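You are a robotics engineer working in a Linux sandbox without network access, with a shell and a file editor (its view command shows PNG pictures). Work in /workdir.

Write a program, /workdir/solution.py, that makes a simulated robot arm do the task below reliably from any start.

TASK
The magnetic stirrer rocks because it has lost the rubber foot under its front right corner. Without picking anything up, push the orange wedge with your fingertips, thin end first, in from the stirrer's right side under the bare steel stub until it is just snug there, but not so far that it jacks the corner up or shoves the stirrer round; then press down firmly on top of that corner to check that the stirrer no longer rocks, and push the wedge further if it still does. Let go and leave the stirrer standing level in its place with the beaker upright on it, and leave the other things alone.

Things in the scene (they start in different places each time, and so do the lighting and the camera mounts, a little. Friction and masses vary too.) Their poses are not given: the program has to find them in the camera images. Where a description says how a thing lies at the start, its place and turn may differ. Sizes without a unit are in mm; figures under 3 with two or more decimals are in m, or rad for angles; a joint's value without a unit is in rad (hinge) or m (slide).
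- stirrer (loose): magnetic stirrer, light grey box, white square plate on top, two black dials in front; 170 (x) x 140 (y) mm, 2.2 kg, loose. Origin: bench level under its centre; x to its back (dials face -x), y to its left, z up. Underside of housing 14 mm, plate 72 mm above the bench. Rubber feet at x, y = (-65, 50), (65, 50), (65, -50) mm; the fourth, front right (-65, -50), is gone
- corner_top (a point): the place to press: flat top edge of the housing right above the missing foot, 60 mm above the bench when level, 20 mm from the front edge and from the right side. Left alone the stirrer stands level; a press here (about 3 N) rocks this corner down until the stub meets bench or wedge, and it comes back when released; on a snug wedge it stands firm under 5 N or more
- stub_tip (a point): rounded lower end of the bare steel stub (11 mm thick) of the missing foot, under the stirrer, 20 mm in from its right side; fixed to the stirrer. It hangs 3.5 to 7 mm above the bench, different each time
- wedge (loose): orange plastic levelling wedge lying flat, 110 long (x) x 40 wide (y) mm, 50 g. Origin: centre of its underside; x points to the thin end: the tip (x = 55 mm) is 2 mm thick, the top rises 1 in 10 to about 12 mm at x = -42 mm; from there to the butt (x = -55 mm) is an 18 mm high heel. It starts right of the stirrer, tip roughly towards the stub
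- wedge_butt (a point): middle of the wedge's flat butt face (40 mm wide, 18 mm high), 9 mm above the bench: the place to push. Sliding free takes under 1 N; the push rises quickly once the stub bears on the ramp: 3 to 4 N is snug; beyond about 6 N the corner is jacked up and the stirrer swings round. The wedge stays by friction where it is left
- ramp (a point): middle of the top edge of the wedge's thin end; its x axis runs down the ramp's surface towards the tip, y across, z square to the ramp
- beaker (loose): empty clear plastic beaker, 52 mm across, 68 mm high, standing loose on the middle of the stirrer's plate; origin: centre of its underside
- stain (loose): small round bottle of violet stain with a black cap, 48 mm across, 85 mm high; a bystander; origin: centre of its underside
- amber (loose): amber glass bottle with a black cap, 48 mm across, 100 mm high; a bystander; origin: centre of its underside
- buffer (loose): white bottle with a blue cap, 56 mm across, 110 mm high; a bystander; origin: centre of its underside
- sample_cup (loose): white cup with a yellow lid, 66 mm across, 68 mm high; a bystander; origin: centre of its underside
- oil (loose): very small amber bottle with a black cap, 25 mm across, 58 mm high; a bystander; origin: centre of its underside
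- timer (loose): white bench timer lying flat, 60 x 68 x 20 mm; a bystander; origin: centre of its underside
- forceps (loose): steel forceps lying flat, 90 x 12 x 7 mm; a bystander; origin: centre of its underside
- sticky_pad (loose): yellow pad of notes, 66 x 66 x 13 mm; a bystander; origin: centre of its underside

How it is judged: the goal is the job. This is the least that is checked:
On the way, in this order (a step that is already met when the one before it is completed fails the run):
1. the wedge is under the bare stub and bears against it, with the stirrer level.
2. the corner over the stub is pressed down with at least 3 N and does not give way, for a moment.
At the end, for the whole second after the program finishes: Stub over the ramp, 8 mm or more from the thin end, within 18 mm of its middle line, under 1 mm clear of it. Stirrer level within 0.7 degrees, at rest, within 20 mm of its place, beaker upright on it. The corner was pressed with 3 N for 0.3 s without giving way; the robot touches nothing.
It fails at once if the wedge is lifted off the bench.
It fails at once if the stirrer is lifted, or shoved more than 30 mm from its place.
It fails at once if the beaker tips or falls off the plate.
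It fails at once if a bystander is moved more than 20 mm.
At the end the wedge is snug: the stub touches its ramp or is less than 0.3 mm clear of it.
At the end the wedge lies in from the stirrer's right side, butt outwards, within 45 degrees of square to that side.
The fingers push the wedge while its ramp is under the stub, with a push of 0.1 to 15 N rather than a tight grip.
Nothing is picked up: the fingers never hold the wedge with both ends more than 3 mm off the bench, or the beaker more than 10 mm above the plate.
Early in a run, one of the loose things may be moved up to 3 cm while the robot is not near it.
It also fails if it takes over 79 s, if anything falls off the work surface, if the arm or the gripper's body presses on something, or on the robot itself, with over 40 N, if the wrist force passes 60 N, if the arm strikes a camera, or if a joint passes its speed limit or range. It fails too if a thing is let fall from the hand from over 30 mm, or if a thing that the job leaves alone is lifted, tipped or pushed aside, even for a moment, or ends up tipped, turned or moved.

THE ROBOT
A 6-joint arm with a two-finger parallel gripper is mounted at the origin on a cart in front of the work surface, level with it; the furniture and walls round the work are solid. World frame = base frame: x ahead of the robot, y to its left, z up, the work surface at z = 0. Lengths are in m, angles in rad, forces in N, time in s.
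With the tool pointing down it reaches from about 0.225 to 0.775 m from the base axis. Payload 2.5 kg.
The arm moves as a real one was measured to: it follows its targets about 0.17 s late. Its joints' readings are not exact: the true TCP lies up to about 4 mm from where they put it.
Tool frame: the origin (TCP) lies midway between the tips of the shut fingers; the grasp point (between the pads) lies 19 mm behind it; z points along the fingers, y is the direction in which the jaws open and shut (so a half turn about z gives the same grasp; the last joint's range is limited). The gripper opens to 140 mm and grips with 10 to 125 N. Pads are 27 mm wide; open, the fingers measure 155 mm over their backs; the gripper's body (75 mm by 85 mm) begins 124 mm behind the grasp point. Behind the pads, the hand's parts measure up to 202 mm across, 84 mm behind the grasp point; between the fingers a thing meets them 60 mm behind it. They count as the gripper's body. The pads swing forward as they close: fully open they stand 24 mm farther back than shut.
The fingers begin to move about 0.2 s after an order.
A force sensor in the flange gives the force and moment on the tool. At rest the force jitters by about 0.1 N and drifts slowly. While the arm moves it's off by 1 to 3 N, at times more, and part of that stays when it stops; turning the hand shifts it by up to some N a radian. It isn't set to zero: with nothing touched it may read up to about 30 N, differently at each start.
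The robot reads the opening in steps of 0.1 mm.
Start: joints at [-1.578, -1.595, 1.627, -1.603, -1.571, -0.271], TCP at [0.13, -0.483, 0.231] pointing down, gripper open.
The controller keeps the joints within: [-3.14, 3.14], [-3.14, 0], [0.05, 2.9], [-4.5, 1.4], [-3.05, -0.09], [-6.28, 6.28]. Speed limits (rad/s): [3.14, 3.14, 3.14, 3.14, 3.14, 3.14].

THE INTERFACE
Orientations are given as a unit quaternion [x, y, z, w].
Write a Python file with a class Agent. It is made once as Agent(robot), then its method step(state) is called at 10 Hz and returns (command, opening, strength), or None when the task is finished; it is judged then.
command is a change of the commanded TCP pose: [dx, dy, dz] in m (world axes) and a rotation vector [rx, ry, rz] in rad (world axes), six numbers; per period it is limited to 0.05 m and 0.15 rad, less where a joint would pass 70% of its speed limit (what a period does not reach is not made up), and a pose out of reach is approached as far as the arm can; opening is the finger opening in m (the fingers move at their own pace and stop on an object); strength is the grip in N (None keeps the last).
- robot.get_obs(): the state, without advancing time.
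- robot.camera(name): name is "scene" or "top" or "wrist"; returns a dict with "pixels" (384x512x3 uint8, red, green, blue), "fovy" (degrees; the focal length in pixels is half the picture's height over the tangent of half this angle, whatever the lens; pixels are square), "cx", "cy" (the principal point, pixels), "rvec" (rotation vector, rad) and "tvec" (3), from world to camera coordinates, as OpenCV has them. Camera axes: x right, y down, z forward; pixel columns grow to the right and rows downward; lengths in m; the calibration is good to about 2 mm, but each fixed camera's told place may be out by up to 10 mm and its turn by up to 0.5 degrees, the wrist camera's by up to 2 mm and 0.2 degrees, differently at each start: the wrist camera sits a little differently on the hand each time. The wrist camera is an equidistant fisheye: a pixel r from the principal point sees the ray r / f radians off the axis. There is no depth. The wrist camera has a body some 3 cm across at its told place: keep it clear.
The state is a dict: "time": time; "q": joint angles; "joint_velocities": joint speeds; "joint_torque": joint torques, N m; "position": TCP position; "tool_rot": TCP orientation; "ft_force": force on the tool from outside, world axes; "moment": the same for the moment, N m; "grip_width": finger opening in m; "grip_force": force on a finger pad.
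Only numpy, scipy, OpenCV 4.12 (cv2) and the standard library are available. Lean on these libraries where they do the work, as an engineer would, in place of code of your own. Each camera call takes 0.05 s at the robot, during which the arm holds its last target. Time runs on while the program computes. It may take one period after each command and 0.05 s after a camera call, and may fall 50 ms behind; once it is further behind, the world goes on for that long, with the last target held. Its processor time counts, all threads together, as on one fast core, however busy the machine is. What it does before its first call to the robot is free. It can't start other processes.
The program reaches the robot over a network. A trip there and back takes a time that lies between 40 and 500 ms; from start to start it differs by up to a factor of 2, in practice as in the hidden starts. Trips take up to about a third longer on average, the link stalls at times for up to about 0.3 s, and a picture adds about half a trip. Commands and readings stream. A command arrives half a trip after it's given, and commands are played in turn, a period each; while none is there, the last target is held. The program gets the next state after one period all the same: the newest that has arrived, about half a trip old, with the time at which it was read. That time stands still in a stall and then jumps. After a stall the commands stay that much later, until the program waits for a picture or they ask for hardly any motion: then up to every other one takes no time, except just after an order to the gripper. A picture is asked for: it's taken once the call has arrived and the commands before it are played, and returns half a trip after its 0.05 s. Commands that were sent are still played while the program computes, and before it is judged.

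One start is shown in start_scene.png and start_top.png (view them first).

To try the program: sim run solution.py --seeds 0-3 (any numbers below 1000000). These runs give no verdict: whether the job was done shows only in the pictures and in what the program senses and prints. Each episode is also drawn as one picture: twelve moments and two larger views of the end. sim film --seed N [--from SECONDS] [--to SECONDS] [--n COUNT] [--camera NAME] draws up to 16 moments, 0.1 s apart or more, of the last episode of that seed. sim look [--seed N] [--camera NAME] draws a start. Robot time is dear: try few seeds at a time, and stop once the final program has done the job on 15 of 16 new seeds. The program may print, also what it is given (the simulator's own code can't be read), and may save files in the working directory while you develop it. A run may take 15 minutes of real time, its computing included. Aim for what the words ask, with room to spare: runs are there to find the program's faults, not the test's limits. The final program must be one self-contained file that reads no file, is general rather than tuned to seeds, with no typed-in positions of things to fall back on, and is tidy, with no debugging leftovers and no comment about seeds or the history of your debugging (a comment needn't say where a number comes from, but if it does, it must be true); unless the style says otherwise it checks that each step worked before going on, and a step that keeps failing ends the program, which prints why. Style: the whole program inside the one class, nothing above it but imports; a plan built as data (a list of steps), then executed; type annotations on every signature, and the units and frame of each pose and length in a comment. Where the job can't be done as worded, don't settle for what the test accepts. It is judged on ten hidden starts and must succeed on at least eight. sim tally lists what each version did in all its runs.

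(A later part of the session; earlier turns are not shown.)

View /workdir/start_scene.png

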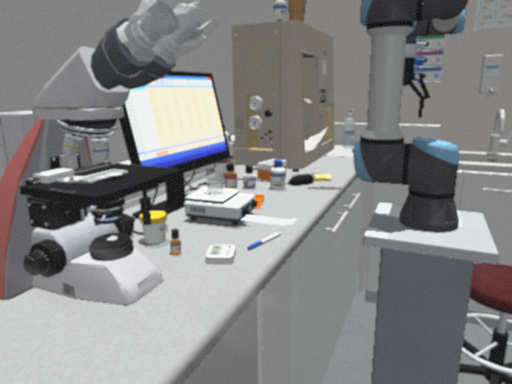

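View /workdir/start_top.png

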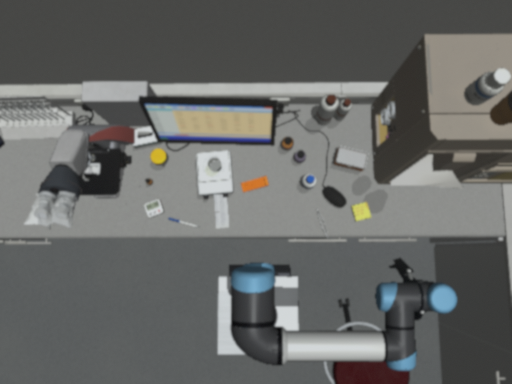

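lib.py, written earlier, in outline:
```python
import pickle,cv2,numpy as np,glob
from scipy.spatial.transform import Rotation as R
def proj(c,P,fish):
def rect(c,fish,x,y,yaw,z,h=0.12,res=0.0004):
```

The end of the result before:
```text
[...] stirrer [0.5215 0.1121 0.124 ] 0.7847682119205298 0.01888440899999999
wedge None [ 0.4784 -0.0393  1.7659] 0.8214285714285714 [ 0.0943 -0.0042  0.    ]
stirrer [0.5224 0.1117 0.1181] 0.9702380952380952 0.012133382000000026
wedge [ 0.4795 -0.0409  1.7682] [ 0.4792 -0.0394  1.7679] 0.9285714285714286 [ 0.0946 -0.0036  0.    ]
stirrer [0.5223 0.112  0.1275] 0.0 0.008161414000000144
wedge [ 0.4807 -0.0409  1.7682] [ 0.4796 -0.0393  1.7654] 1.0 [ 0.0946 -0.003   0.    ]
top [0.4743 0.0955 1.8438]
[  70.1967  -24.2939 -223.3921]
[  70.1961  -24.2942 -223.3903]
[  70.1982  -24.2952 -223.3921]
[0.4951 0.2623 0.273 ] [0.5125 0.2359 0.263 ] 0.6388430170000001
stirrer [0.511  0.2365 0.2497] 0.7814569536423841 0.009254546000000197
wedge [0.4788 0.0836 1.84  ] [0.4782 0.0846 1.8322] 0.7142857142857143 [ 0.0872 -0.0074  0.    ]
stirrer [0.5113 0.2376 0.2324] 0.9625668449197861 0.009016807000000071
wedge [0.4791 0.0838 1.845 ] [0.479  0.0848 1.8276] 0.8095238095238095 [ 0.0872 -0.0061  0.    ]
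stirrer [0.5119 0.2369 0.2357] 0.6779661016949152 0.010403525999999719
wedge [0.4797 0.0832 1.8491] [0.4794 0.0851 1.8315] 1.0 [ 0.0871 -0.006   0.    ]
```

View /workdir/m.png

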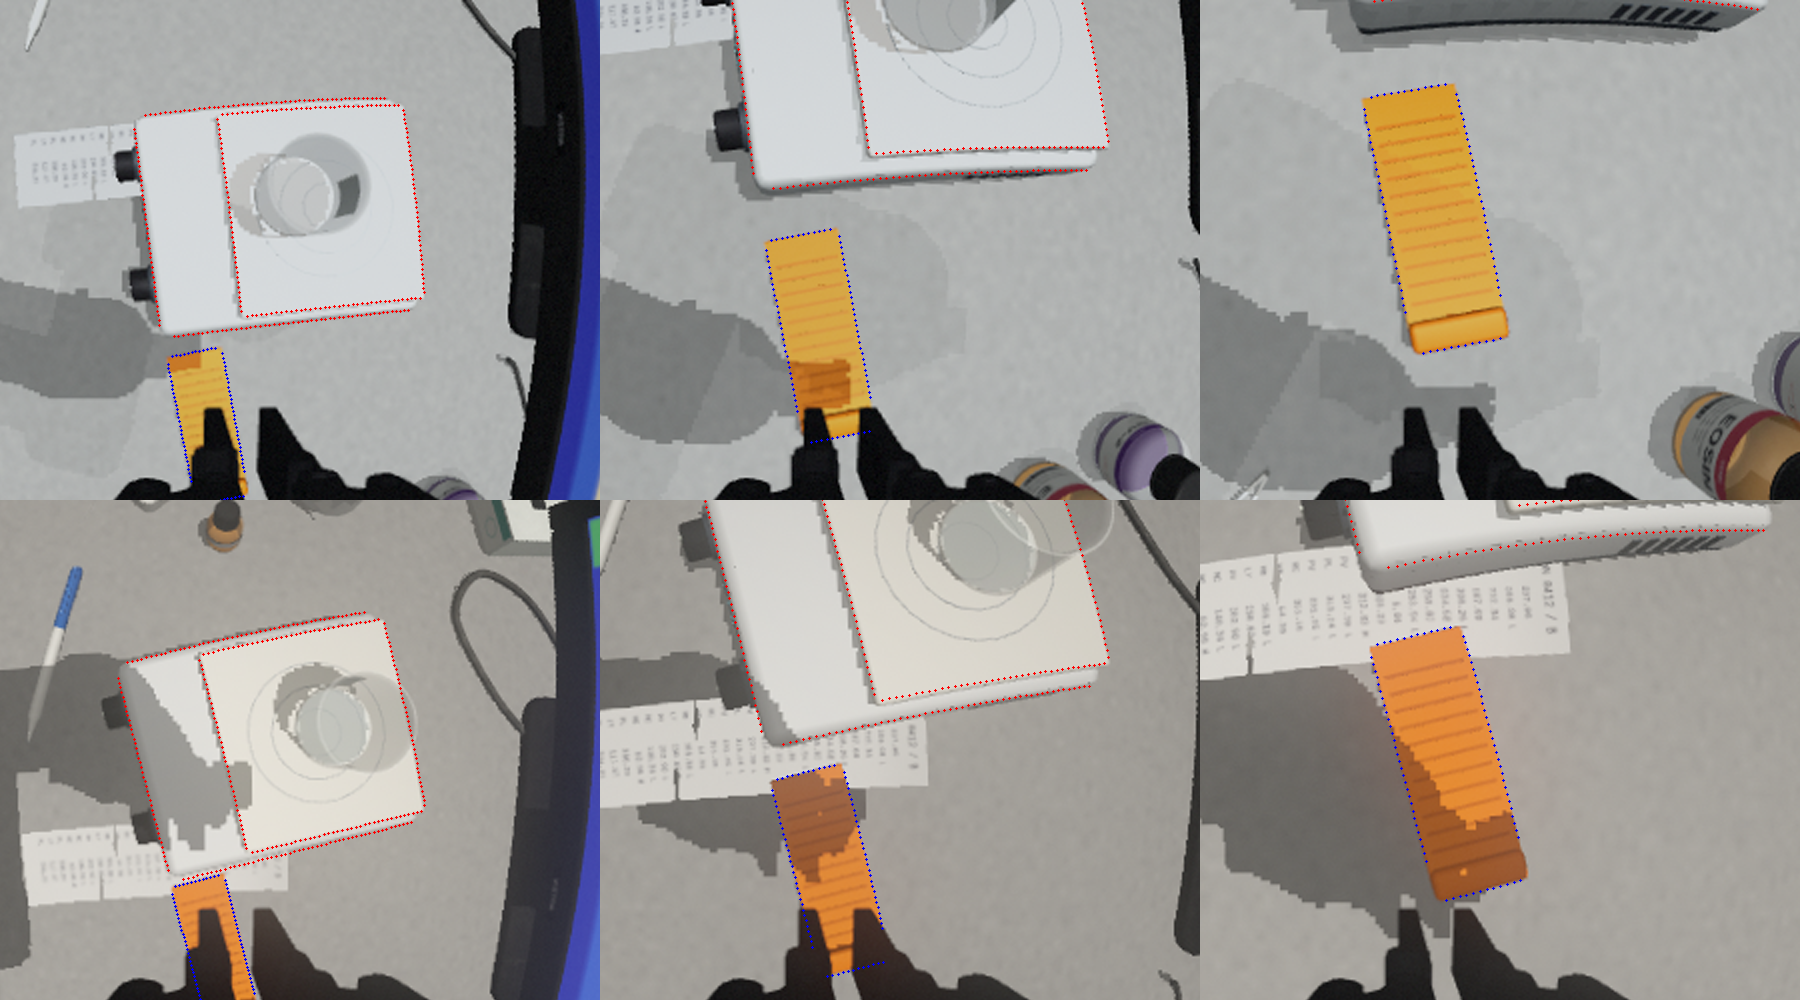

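```bash
cd /workdir; cat vis.py > p2.py; cat >> p2.py <<'E'

    def __init__(s,r):
        s.r=r; s.g=None; s.log=[]; s.pics=[]; s.op=0.09; s.tag=''
    def cam(s,n):
        c=s.r.camera(n); c['fisheye']=n=='wrist'; s.pics.append((s.tag,c)); return c
    def step(s,st):
        import pickle
        s.st=st
        if s.g is None:
            s.p=st['position'].copy(); s.yaw=Rotation.from_quat(st['tool_rot']).as_euler('xyz')[2]; s.g=s.run()
        c=next(s.g,None)
        s.log.append((s.tag,st,s.p.copy(),s.yaw))
        if c is None:
            pickle.dump((s.log,s.pics),open('/workdir/d/p2_%d.pkl'%int(abs(s.log[0][1]['ft_force'][0])*1e4),'wb')); return None
        return c,s.op,20
    def go(s,p,yaw,T,smooth=True):
        dp=p-s.p; dr=yaw-s.yaw
        n=int(round(T*10)); u=np.linspace(0,1,n+1)
        if smooth: u=u*u*(3-2*u)
        for d in np.diff(u):
            s.p=s.p+d*dp; s.yaw+=d*dr
            yield np.r_[d*dp,0,0,d*dr]
    def wait(s,T):
        for i in range(int(T*10)): yield np.zeros(6)
    def feel(s,d,v,lim,dist):
        F=[]
        for i in range(8):
            yield np.zeros(6); F.append(s.st['ft_force'])
        f0=np.mean(F[-4:],0)
        for i in range(int(dist/v*10)):
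            if (f0-s.st['ft_force'])@d>lim: break
            yield from s.go(s.p+d*v/10,s.yaw,.1)
        yield from s.wait(1.5)
    def press(s,S,name):
        s.op=0
        yield from s.go(np.r_[s.p[:2],0.085],s.yaw,1)
        yield from s.go(s.place(S,[-.065,-.05,.08]),S[2]+np.pi/2,1.2)
        yield from s.go(s.place(S,[-.065,-.05,.066]),S[2]+np.pi/2,.6)
        s.tag=name; yield from s.wait(.3); s.cam('wrist')
        yield from s.feel(np.array([0,0,-1.]),0.001,5,0.018)
        s.cam('wrist')
        yield from s.go(s.p+[0,0,.002],s.yaw,1,False); s.tag=''
        yield from s.go(np.r_[s.p[:2],0.085],s.yaw,.6)
    def run(s):
        w=s.spot_wedge(s.cam('top'),(0.5,0),0.45)
        yield from s.go(s.place(w,[.05,0,.19]),w[2],3)
        yield from s.wait(.3)
        v=s.cam('wrist'); w=s.spot_wedge(v,w,.12)
        g=np.r_[s.place(w,[0.055+0.015+0.07,-0.065,0])[:2],w[2]-np.pi/2]
        S=s.spot_stirrer(v,g,0.06,0.45)
        S,sup=s.fit_edges(v,s.brightness(v),S,s.HOUSING_EDGES+s.PLATE_EDGES,(.004,.003,.002,.002),0.04); print(S,sup)
        s.op=0.014
        yield from s.go(s.place(w,[-.055-.0135-.012,0,.04]),w[2],2)
        yield from s.wait(.3); v=s.cam('wrist')
        w,sup=s.fit_edges(v,s.orangeness(v),w,s.WEDGE_EDGES,(.01,.004,.002),0.12); stub=s.local(w,s.place(S,[-.065,-.05,0])); print(w,sup,stub)
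        yield from s.go(s.place(w,[-.055-.0135-.008,0,.008]),w[2],1)
        s.tag='fast'
        back=s.place(w,[-.055-.0135+stub[0]-.055+.008,0,.008])
        yield from s.go(back,w[2],3)
        yield from s.wait(.3); v=s.cam('wrist')
        d=np.array([np.cos(w[2]),np.sin(w[2]),0])
        yield from s.go(s.p-d*.008,w[2],.5)
        yield from s.press(S,'loose')
        s.op=.014
        yield from s.go(back-d*.008+[0,0,.07],w[2],1.2)
        yield from s.go(back-d*.008,w[2],1.2)
        yield from s.go(back,w[2],.6)
        s.tag='push'
        yield from s.feel(d,0.0025,3,0.05)
        s.cam('wrist')
        yield from s.go(s.p-d*.003,w[2],1,False); s.tag=''
        yield from s.go(s.p-d*.006,w[2],.4)
        yield from s.press(S,'snug')
E
sim run p2.py --seeds 2; cat > v5.py <<'E'
from lib import *
import sys,os
f=max(glob.glob('d/p2_*'),key=os.path.getmtime)
log,pics=pickle.load(open(f,'rb'))
np.set_printoptions(precision=2,suppress=True,linewidth=200,floatmode='fixed')
for tag in('loose','push','snug'):
    L=[l for l in log if l[0]==tag]; print(tag)
    if not L: continue
    T=R.from_quat(L[0][1]['tool_rot']).inv()
    f0=np.mean([l[1]['ft_force'] for l in L[4:10]],0); m0=np.mean([l[1]['moment'] for l in L[4:10]],0)
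    for l in L[-55:]: s=l[1]; print('%.2f'%s['time'],T.apply(l[2]-L[0][2])*1e3,T.apply(s['position']-L[0][2])*1e3,T.apply(s['ft_force']-f0),T.apply(s['moment']-m0)/.24)
ims=[c['pixels'][...,::-1] for t,c in pics[1:]]
ims+=[ims[0]*0]*(-len(ims)%3)
cv2.imwrite('m.png',np.vstack([np.hstack(ims[i:i+3]) for i in range(0,len(ims),3)]))
E
python3 v5.py
```

View /workdir/m.png

```text
seed 2: ran (63.58 s, 0.3 s of it while the program computed)
  peaks (forces smoothed over 0.04 s; joint_speed as a share of its limit): {'wrist_N': 13.31, 'joint_speed': 0.26}
  printed:
    [0.50459696 0.05213175 0.05959263] 0.7052980132450332
    [ 0.4578757  -0.11189542  1.54491422] 1.0 [0.10981478 0.01803345 0.        ]
seed 2 drawn, picture: /workdir/pics/film_4_2.png
1 run
loose
22.03 [ 0.00 -0.00  5.10] [ 0.01 -0.00  4.49] [-0.37  0.43  0.78] [ 0.03  0.06 -0.01]
22.13 [ 0.00 -0.00  5.20] [ 0.00 -0.00  4.59] [-0.58  0.37  0.62] [ 0.11 -0.05  0.06]
22.23 [ 0.00 -0.00  5.30] [ 0.01 -0.00  4.69] [-0.48  0.42  0.67] [0.08 0.04 0.01]
22.34 [ 0.00 -0.00  5.40] [ 0.00 -0.00  4.79] [-0.67  0.69  0.63] [ 0.07  0.02 -0.03]
22.43 [ 0.00 -0.00  5.50] [ 0.00 -0.00  4.88] [-0.77  0.26  0.56] [0.10 0.05 0.07]
22.52 [ 0.00 -0.00  5.60] [0.00 0.00 4.98] [-0.91  0.27  0.73] [0.05 0.00 0.02]
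22.63 [ 0.00 -0.00  5.70] [0.00 0.00 5.08] [-0.41  0.10  0.74] [0.12 0.06 0.06]
22.74 [ 0.00 -0.00  5.80] [ 0.01 -0.00  5.20] [-0.97  0.21  0.52] [0.07 0.02 0.05]
22.82 [ 0.00 -0.00  5.90] [0.00 0.00 5.28] [-0.74  0.75  0.85] [0.10 0.04 0.04]
22.93 [ 0.00 -0.00  6.00] [ 0.00 -0.00  5.39] [-0.93  0.32  0.61] [ 0.06 -0.01  0.04]
23.03 [ 0.00 -0.00  6.10] [ 0.00 -0.00  5.49] [-0.83  0.45  0.57] [0.05 0.04 0.03]
23.13 [ 0.00 -0.00  6.20] [0.00 0.00 5.59] [-0.68 -0.07  0.30] [ 0.03 -0.02  0.01]
23.24 [ 0.00 -0.00  6.30] [ 0.00 -0.00  5.69] [-0.64 -0.08  0.42] [-0.01  0.03  0.05]
23.33 [ 0.00 -0.00  6.40] [ 0.00 -0.00  5.78] [-0.52  0.29 -0.07] [0.01 0.02 0.07]
23.43 [ 0.00 -0.00  6.50] [0.00 0.00 5.89] [-0.76  0.20  0.55] [-0.02 -0.01  0.04]
23.53 [ 0.00 -0.00  6.60] [0.00 0.00 5.98] [-0.86  0.35  0.21] [ 0.08 -0.01  0.01]
23.63 [ 0.00 -0.00  6.70] [0.00 0.00 6.08] [-0.86 -0.18  0.07] [-0.03  0.05  0.00]
23.74 [ 0.00 -0.00  6.80] [ 0.00 -0.00  6.20] [-0.43 -0.14  0.08] [0.08 0.03 0.09]
23.84 [ 0.00 -0.00  6.90] [ 0.01 -0.00  6.30] [-0.91 -0.16 -0.07] [-0.01 -0.04  0.03]
23.94 [ 0.00 -0.00  7.00] [0.00 0.00 6.39] [-1.23 -0.13 -0.08] [-0.04  0.02  0.00]
24.03 [ 0.00 -0.00  7.10] [ 0.00 -0.00  6.49] [-0.36 -0.08  0.02] [ 0.01 -0.04  0.06]
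24.12 [ 0.00 -0.00  7.20] [ 0.00 -0.00  6.58] [-0.62  0.55 -0.40] [0.00 0.05 0.04]
24.23 [ 0.00 -0.00  7.30] [ 0.01 -0.01  6.68] [-0.72  0.22 -0.24] [-0.02 -0.04  0.03]
24.33 [ 0.00 -0.00  7.40] [-0.01  0.01  6.77] [-0.69 -0.06 -0.94] [ 0.35 -0.03  0.06]
24.43 [ 0.00 -0.00  7.50] [-0.03  0.01  6.84] [-0.85 -0.51 -1.45] [ 0.90 -0.08 -0.05]
24.54 [ 0.00 -0.00  7.60] [-0.06  0.01  6.92] [-0.79 -0.73 -2.62] [ 1.48 -0.28  0.01]
24.63 [ 0.00 -0.00  7.70] [-0.08  0.00  6.99] [-0.87 -1.30 -2.92] [ 2.01 -0.40 -0.07]
24.73 [ 0.00 -0.00  7.80] [-0.11 -0.01  7.07] [-1.58 -1.59 -3.25] [ 2.53 -0.55  0.04]
24.83 [ 0.00 -0.00  7.90] [-0.14 -0.01  7.15] [-1.48 -1.79 -4.10] [ 3.02 -0.79 -0.08]
24.93 [ 0.00 -0.00  8.00] [-0.18 -0.03  7.23] [-1.74 -2.32 -4.53] [ 3.56 -1.11 -0.05]
25.04 [ 0.00 -0.00  8.00] [-0.22 -0.05  7.34] [-1.71 -2.45 -4.88] [ 4.02 -1.45 -0.08]
25.13 [ 0.00 -0.00  8.00] [-0.25 -0.07  7.42] [-2.49 -2.51 -5.34] [ 4.49 -1.77 -0.05]
25.24 [ 0.00 -0.00  8.00] [-0.30 -0.09  7.52] [-2.51 -2.83 -5.29] [ 4.98 -2.18 -0.10]
25.33 [ 0.00 -0.00  8.00] [-0.33 -0.11  7.61] [-2.97 -3.08 -5.72] [ 5.46 -2.45 -0.13]
25.43 [ 0.00 -0.00  8.00] [-0.37 -0.12  7.69] [-3.06 -3.93 -5.68] [ 5.89 -2.79 -0.09]
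25.54 [ 0.00 -0.00  8.00] [-0.40 -0.14  7.77] [-3.16 -4.22 -6.22] [ 6.17 -3.03 -0.14]
25.63 [ 0.00 -0.00  8.00] [-0.41 -0.15  7.80] [-3.32 -4.03 -6.11] [ 6.22 -3.07 -0.13]
25.74 [ 0.00 -0.00  8.00] [-0.42 -0.15  7.80] [-3.08 -4.28 -6.51] [ 6.30 -3.16 -0.04]
25.84 [ 0.00 -0.00  8.00] [-0.41 -0.15  7.80] [-2.97 -3.97 -5.95] [ 6.31 -3.15 -0.11]
25.92 [ 0.00 -0.00  8.00] [-0.41 -0.15  7.80] [-3.39 -3.97 -6.28] [ 6.28 -3.18 -0.10]
26.02 [ 0.00 -0.00  8.00] [-0.42 -0.15  7.80] [-3.28 -4.09 -5.95] [ 6.33 -3.16 -0.14]
26.14 [ 0.00 -0.00  8.00] [-0.42 -0.15  7.80] [-3.23 -4.48 -6.10] [ 6.31 -3.12 -0.11]
26.23 [ 0.00 -0.00  8.00] [-0.42 -0.15  7.80] [-3.58 -4.11 -6.35] [ 6.33 -3.15 -0.05]
26.33 [ 0.00 -0.00  8.00] [-0.41 -0.15  7.81] [-3.02 -4.43 -6.32] [ 6.23 -3.13 -0.11]
26.43 [ 0.00 -0.00  8.00] [-0.42 -0.15  7.80] [-3.44 -4.22 -6.25] [ 6.24 -3.14 -0.13]
26.52 [ 0.00 -0.00  7.80] [-0.42 -0.15  7.80] [-3.28 -4.09 -6.10] [ 6.25 -3.15 -0.12]
27.19 [ 0.00 -0.00  7.60] [-0.42 -0.15  7.80] [-3.35 -3.97 -5.79] [ 6.28 -3.16 -0.10]
27.29 [ 0.00 -0.00  7.40] [-0.42 -0.15  7.80] [-3.21 -4.17 -6.30] [ 6.33 -3.10 -0.05]
27.38 [ 0.00 -0.00  7.20] [-0.42 -0.15  7.80] [-3.23 -4.15 -5.69] [ 6.27 -3.13 -0.06]
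27.49 [ 0.00 -0.00  7.00] [-0.41 -0.15  7.79] [-3.31 -3.57 -5.42] [ 5.93 -3.19 -0.12]
27.58 [ 0.00 -0.00  6.80] [-0.38 -0.13  7.70] [-3.04 -3.57 -4.59] [ 5.38 -2.67 -0.07]
27.68 [ 0.00 -0.00  6.60] [-0.32 -0.11  7.57] [-2.89 -2.63 -4.68] [ 4.47 -2.12 -0.07]
27.77 [ 0.00 -0.00  6.40] [-0.24 -0.06  7.39] [-1.94 -2.24 -3.87] [ 3.60 -1.42 -0.03]
27.88 [ 0.00 -0.00  6.20] [-0.16 -0.01  7.19] [-1.67 -1.77 -3.10] [ 2.57 -0.60  0.01]
27.98 [ 0.00 -0.00  6.00] [-0.10  0.01  7.03] [-0.97 -0.59 -2.16] [ 1.54 -0.22 -0.01]
push
40.38 [20.00 -0.00  0.00] [18.45 -0.01  0.00] [-0.77  0.28  0.12] [ 0.02 -0.33  0.09]
40.49 [20.25 -0.00  0.00] [18.71 -0.01 -0.00] [-1.11  0.04  0.18] [-0.09 -0.37  0.05]
40.59 [20.50 -0.00  0.00] [18.96 -0.02  0.00] [-0.79  0.15  0.60] [ 0.01 -0.54  0.04]
40.67 [20.75 -0.00  0.00] [19.16 -0.01  0.00] [-0.72  0.06  0.56] [-0.05 -0.53  0.01]
40.78 [21.00 -0.00  0.00] [19.42 -0.01 -0.00] [-0.70  0.47  0.17] [-0.09 -0.57 -0.00]
40.89 [21.25 -0.00  0.00] [19.69 -0.01 -0.00] [-0.41 -0.20  0.34] [-0.11 -0.74  0.05]
40.98 [21.50 -0.00  0.00] [19.91 -0.01 -0.00] [-0.64  0.22  0.27] [-0.04 -0.71  0.03]
41.08 [21.75 -0.00  0.00] [20.16 -0.01  0.00] [-1.00  0.39  0.43] [-0.06 -0.82  0.06]
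41.19 [22.00 -0.00  0.00] [20.42 -0.01 -0.00] [-1.32 -0.06  0.01] [-0.13 -0.90 -0.00]
41.27 [22.25 -0.00  0.00] [20.60 -0.01 -0.00] [-1.24  0.43  0.24] [-0.03 -0.98  0.04]
41.39 [22.50 -0.00  0.00] [20.90 -0.01 -0.01] [-1.08  0.40  0.56] [-0.02 -1.11 -0.03]
41.48 [22.75 -0.00  0.00] [21.12 -0.01 -0.01] [-1.28  0.56  0.66] [-0.05 -1.15  0.02]
41.58 [23.00 -0.00  0.00] [21.37 -0.01 -0.01] [-1.17  0.57  0.80] [-0.10 -1.20 -0.02]
41.68 [23.25 -0.00  0.00] [21.60 -0.01 -0.01] [-0.97  0.26  0.22] [-0.18 -1.35  0.02]
41.78 [23.50 -0.00  0.00] [21.85 -0.01 -0.01] [-1.46 -0.01  0.76] [-0.12 -1.47  0.02]
41.88 [23.75 -0.00  0.00] [22.09 -0.01 -0.01] [-2.19 -0.20  1.10] [-0.10 -1.47  0.00]
41.98 [24.00 -0.00  0.00] [22.33 -0.01 -0.01] [-1.37 -0.48  0.92] [-0.11 -1.61 -0.02]
42.08 [24.25 -0.00  0.00] [22.57 -0.01 -0.01] [-1.70  0.14  0.50] [-0.14 -1.73 -0.01]
42.18 [24.50 -0.00  0.00] [22.81 -0.01 -0.01] [-1.35  0.11  0.36] [-0.18 -1.84 -0.03]
42.29 [24.75 -0.00  0.00] [23.08 -0.01 -0.02] [-1.77 -0.17  0.20] [-0.16 -1.86 -0.05]
42.38 [25.00 -0.00  0.00] [23.27 -0.00 -0.02] [-1.73  0.16  0.17] [-0.22 -2.00 -0.01]
42.49 [25.25 -0.00  0.00] [23.55 -0.01 -0.02] [-1.66  0.36  0.09] [-0.18 -2.15 -0.05]
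42.58 [25.50 -0.00  0.00] [23.78 -0.01 -0.02] [-2.18  0.80 -0.45] [-0.21 -2.28 -0.09]
42.69 [25.75 -0.00  0.00] [24.04 -0.01 -0.02] [-2.40  0.40  0.02] [-0.28 -2.21 -0.04]
42.78 [26.00 -0.00  0.00] [24.26 -0.00 -0.02] [-2.30  0.38  0.15] [-0.19 -2.35 -0.08]
42.88 [26.25 -0.00  0.00] [24.50 -0.00 -0.02] [-2.57  0.14  0.00] [-0.25 -2.57  0.01]
42.98 [26.50 -0.00  0.00] [24.72 -0.00 -0.02] [-2.51  0.26  0.09] [-0.33 -2.66 -0.07]
43.09 [26.75 -0.00  0.00] [25.00 -0.00 -0.02] [-2.73  0.07  0.10] [-0.26 -2.62 -0.08]
43.18 [27.00 -0.00  0.00] [25.22 -0.00 -0.03] [-2.82  0.05  0.16] [-0.23 -2.77 -0.00]
43.27 [27.25 -0.00  0.00] [25.44 -0.00 -0.02] [-2.35  0.16  0.45] [-0.33 -2.89 -0.03]
43.39 [27.25 -0.00  0.00] [25.72 -0.00 -0.03] [-2.92  0.35  0.36] [-0.27 -2.91 -0.01]
43.48 [27.25 -0.00  0.00] [25.94 -0.01 -0.02] [-2.42  0.20  0.54] [-0.34 -3.23 -0.12]
43.59 [27.25 -0.00  0.00] [26.20  0.00 -0.04] [-2.79  0.30  0.04] [-0.34 -3.33 -0.14]
43.68 [27.25 -0.00  0.00] [26.42  0.00 -0.04] [-2.69  0.30  0.36] [-0.33 -3.21 -0.03]
43.78 [27.25 -0.00  0.00] [26.66  0.00 -0.03] [-2.74  0.84  0.19] [-0.33 -3.49 -0.09]
43.89 [27.25 -0.00  0.00] [26.84 -0.00 -0.03] [-2.79  0.57  0.37] [-0.41 -3.47 -0.06]
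43.98 [27.25 -0.00  0.00] [26.90  0.00 -0.03] [-2.63  0.51  0.05] [-0.34 -3.43 -0.10]
44.09 [27.25 -0.00  0.00] [26.92 -0.00 -0.03] [-3.00  1.13  0.20] [-0.32 -3.37 -0.04]
44.18 [27.25 -0.00  0.00] [26.93 -0.00 -0.03] [-3.02  0.47  0.24] [-0.39 -3.47 -0.05]
44.28 [27.25 -0.00  0.00] [26.93 -0.00 -0.03] [-2.66  0.61  0.22] [-0.38 -3.42 -0.03]
44.39 [27.25 -0.00  0.00] [26.93 -0.00 -0.03] [-2.56  0.77  0.32] [-0.41 -3.46 -0.06]
44.49 [27.25 -0.00  0.00] [26.93 -0.00 -0.03] [-2.80  1.05  0.39] [-0.34 -3.48 -0.03]
44.58 [27.25 -0.00  0.00] [26.93 -0.00 -0.03] [-2.93  0.34  0.32] [-0.31 -3.50 -0.05]
44.68 [27.25 -0.00  0.00] [26.93 -0.00 -0.03] [-3.03  0.91  0.38] [-0.32 -3.40 -0.05]
44.78 [27.25 -0.00  0.00] [26.93 -0.00 -0.03] [-3.04  0.74  0.36] [-0.37 -3.53 -0.08]
44.88 [26.95 -0.00  0.00] [26.93 -0.00 -0.03] [-3.24  0.58 -0.06] [-0.34 -3.50 -0.07]
45.54 [26.65 -0.00  0.00] [26.93 -0.00 -0.03] [-2.77  0.36  0.62] [-0.32 -3.52 -0.04]
45.62 [26.35 -0.00  0.00] [26.93 -0.00 -0.03] [-2.84  0.57  0.20] [-0.38 -3.46 -0.11]
45.74 [26.05 -0.00  0.00] [26.93 -0.00 -0.03] [-3.06  0.85  0.54] [-0.35 -3.44 -0.06]
45.83 [25.75 -0.00  0.00] [26.90 -0.01 -0.03] [-2.80  0.38  0.33] [-0.41 -3.23 -0.02]
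45.94 [25.45 -0.00  0.00] [26.80 -0.01 -0.02] [-1.39  0.58 -0.04] [-0.29 -1.87  0.02]
46.03 [25.15 -0.00  0.00] [26.73 -0.00 -0.00] [-0.58  0.34 -0.74] [-0.04 -0.04  0.08]
46.14 [24.85 -0.00  0.00] [26.49 -0.01  0.00] [-0.57  0.25 -0.54] [-0.04  0.03 -0.02]
46.23 [24.55 -0.00  0.00] [26.23 -0.01  0.01] [-0.41  0.45 -0.18] [-0.06  0.04  0.05]
46.33 [24.25 -0.00  0.00] [25.94 -0.01  0.01] [-0.16  0.02  0.06] [ 0.03  0.03 -0.01]
snug
55.36 [ 0.00 -0.00  4.20] [ 0.00 -0.01  3.63] [-0.08 -0.28 -0.14] [ 0.02 -0.01 -0.05]
55.46 [ 0.00 -0.00  4.30] [ 0.00 -0.01  3.73] [-0.07  0.02 -0.05] [-0.06 -0.01  0.02]
55.56 [ 0.00 -0.00  4.40] [ 0.00 -0.01  3.83] [-0.08 -0.25 -0.02] [-0.02  0.06 -0.01]
55.66 [ 0.00 -0.00  4.50] [ 0.00 -0.01  3.93] [-0.01 -0.44 -0.04] [ 0.01 -0.05 -0.02]
55.75 [ 0.00 -0.00  4.60] [ 0.00 -0.02  4.02] [-0.19 -0.14 -0.16] [-0.06  0.01 -0.05]
55.86 [ 0.00 -0.00  4.70] [ 0.00 -0.01  4.13] [-0.23 -0.15 -0.76] [-0.04 -0.03  0.00]
55.96 [ 0.00 -0.00  4.80] [ 0.00 -0.01  4.23] [ 0.11 -0.49 -0.38] [ 0.00 -0.03 -0.04]
56.05 [ 0.00 -0.00  4.90] [ 0.00 -0.01  4.32] [-0.18 -0.34 -0.13] [ 0.01  0.04 -0.07]
56.16 [ 0.00 -0.00  5.00] [ 0.00 -0.01  4.42] [ 0.08 -0.32  0.11] [-0.02  0.02 -0.02]
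56.25 [ 0.00 -0.00  5.10] [ 0.00 -0.01  4.52] [0.03 0.14 0.04] [ 0.03  0.02 -0.08]
56.36 [ 0.00 -0.00  5.20] [ 0.00 -0.01  4.63] [-0.11 -0.10  0.14] [-0.02  0.01 -0.02]
56.46 [ 0.00 -0.00  5.30] [ 0.00 -0.01  4.73] [0.21 0.02 0.17] [-0.04  0.01 -0.03]
56.56 [ 0.00 -0.00  5.40] [ 0.00 -0.01  4.83] [ 0.37 -0.39 -0.09] [-0.01  0.06 -0.00]
56.66 [ 0.00 -0.00  5.50] [ 0.00 -0.01  4.93] [ 0.37 -0.25  0.02] [-0.01  0.03 -0.04]
56.74 [ 0.00 -0.00  5.60] [ 0.00 -0.01  5.01] [ 0.14 -0.42  0.29] [-0.03  0.06  0.03]
56.87 [ 0.00 -0.00  5.70] [ 0.00 -0.01  5.14] [-0.08  0.06  0.35] [-0.01  0.01  0.01]
56.96 [ 0.00 -0.00  5.80] [ 0.00 -0.01  5.23] [-0.52  0.15  0.12] [ 0.01  0.04 -0.06]
57.07 [ 0.00 -0.00  5.90] [ 0.00 -0.01  5.34] [-0.14  0.00  0.45] [ 0.05 -0.03  0.05]
57.16 [ 0.00 -0.00  6.00] [ 0.00 -0.01  5.43] [-0.04  0.06  0.51] [ 0.00 -0.02  0.06]
57.27 [ 0.00 -0.00  6.10] [-0.00 -0.01  5.54] [-0.21  0.13 -0.03] [0.00 0.02 0.02]
57.35 [ 0.00 -0.00  6.20] [ 0.00 -0.01  5.62] [-0.13  0.56  0.00] [0.01 0.02 0.01]
57.46 [ 0.00 -0.00  6.30] [ 0.00 -0.01  5.73] [-0.04  0.17  0.06] [ 0.02 -0.00 -0.02]
57.55 [ 0.00 -0.00  6.40] [ 0.00 -0.01  5.82] [0.30 0.13 0.18] [ 0.03  0.02 -0.05]
57.66 [ 0.00 -0.00  6.50] [ 0.00 -0.01  5.93] [-0.11 -0.03  0.62] [ 0.03  0.01 -0.03]
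57.75 [ 0.00 -0.00  6.60] [ 0.00 -0.01  6.02] [ 0.07 -0.08  0.45] [0.02 0.02 0.03]
57.86 [ 0.00 -0.00  6.70] [ 0.00 -0.02  6.13] [ 0.13 -0.12 -0.12] [ 0.03  0.03 -0.06]
57.96 [ 0.00 -0.00  6.80] [ 0.00 -0.01  6.23] [-0.07 -0.20 -0.10] [ 0.01 -0.05  0.02]
58.06 [ 0.00 -0.00  6.90] [-0.01  0.01  6.29] [ 0.19 -0.60 -1.42] [ 0.78  0.19 -0.02]
58.15 [ 0.00 -0.00  7.00] [-0.03  0.02  6.34] [ 0.12 -1.31 -2.65] [ 1.60  0.36 -0.05]
58.27 [ 0.00 -0.00  7.10] [-0.05  0.03  6.39] [ 0.68 -1.99 -4.30] [ 2.60  0.48 -0.06]
58.35 [ 0.00 -0.00  7.10] [-0.06  0.05  6.42] [ 0.31 -2.70 -5.74] [ 3.31  0.64 -0.00]
58.47 [ 0.00 -0.00  7.10] [-0.08  0.05  6.48] [ 0.35 -3.23 -7.13] [ 4.31  0.79 -0.11]
58.56 [ 0.00 -0.00  7.10] [-0.10  0.07  6.51] [ 0.68 -4.10 -8.57] [ 5.13  1.02 -0.12]
58.66 [ 0.00 -0.00  7.10] [-0.11  0.08  6.56] [  1.05  -4.82 -10.19] [ 6.07  1.09 -0.05]
58.76 [ 0.00 -0.00  7.10] [-0.12  0.09  6.60] [  0.79  -4.94 -11.63] [ 6.95  1.32 -0.07]
58.85 [ 0.00 -0.00  7.10] [-0.13  0.10  6.61] [  0.88  -5.03 -11.90] [ 7.24  1.36 -0.11]
58.97 [ 0.00 -0.00  7.10] [-0.14  0.11  6.62] [  0.73  -5.33 -12.27] [ 7.31  1.40 -0.03]
59.06 [ 0.00 -0.00  7.10] [-0.13  0.11  6.62] [  1.10  -5.16 -12.14] [ 7.35  1.36 -0.05]
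59.16 [ 0.00 -0.00  7.10] [-0.13  0.11  6.62] [  0.72  -5.18 -11.85] [ 7.39  1.38 -0.09]
59.26 [ 0.00 -0.00  7.10] [-0.13  0.11  6.62] [  0.76  -5.46 -12.24] [ 7.43  1.33 -0.05]
59.37 [ 0.00 -0.00  7.10] [-0.13  0.11  6.62] [  0.93  -5.46 -12.30] [ 7.40  1.43 -0.11]
59.46 [ 0.00 -0.00  7.10] [-0.13  0.11  6.62] [  0.60  -5.21 -12.40] [ 7.37  1.40 -0.10]
59.56 [ 0.00 -0.00  7.10] [-0.13  0.11  6.62] [  0.68  -5.59 -11.93] [ 7.43  1.40 -0.14]
59.67 [ 0.00 -0.00  7.10] [-0.13  0.11  6.62] [  0.70  -5.52 -12.20] [ 7.42  1.35 -0.12]
59.76 [ 0.00 -0.00  7.10] [-0.13  0.11  6.62] [  0.78  -5.43 -12.28] [ 7.49  1.44 -0.10]
59.85 [ 0.00 -0.00  6.90] [-0.13  0.11  6.62] [  0.50  -5.54 -12.04] [ 7.42  1.38 -0.11]
60.48 [ 0.00 -0.00  6.70] [-0.13  0.11  6.62] [  0.73  -5.39 -12.08] [ 7.39  1.45 -0.07]
60.56 [ 0.00 -0.00  6.50] [-0.13  0.11  6.62] [  0.78  -5.16 -12.32] [ 7.41  1.32 -0.12]
60.67 [ 0.00 -0.00  6.30] [-0.13  0.11  6.62] [  0.77  -5.83 -12.13] [ 7.39  1.37 -0.09]
60.76 [ 0.00 -0.00  6.10] [-0.13  0.10  6.61] [  0.48  -5.35 -11.98] [ 7.23  1.33 -0.09]
60.87 [ 0.00 -0.00  5.90] [-0.12  0.09  6.56] [ 0.49 -4.61 -9.84] [ 5.96  1.04 -0.03]
60.98 [ 0.00 -0.00  5.70] [-0.09  0.06  6.48] [ 0.25 -3.53 -6.58] [ 4.23  0.80 -0.17]
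61.07 [ 0.00 -0.00  5.50] [-0.07  0.04  6.40] [ 0.19 -2.62 -4.00] [ 2.74  0.46 -0.04]
61.17 [ 0.00 -0.00  5.30] [-0.03  0.01  6.30] [-0.08 -1.00 -1.01] [0.97 0.11 0.00]
61.25 [ 0.00 -0.00  5.10] [-0.01 -0.01  6.23] [-0.05 -0.33  0.07] [ 0.00 -0.00 -0.07]
```

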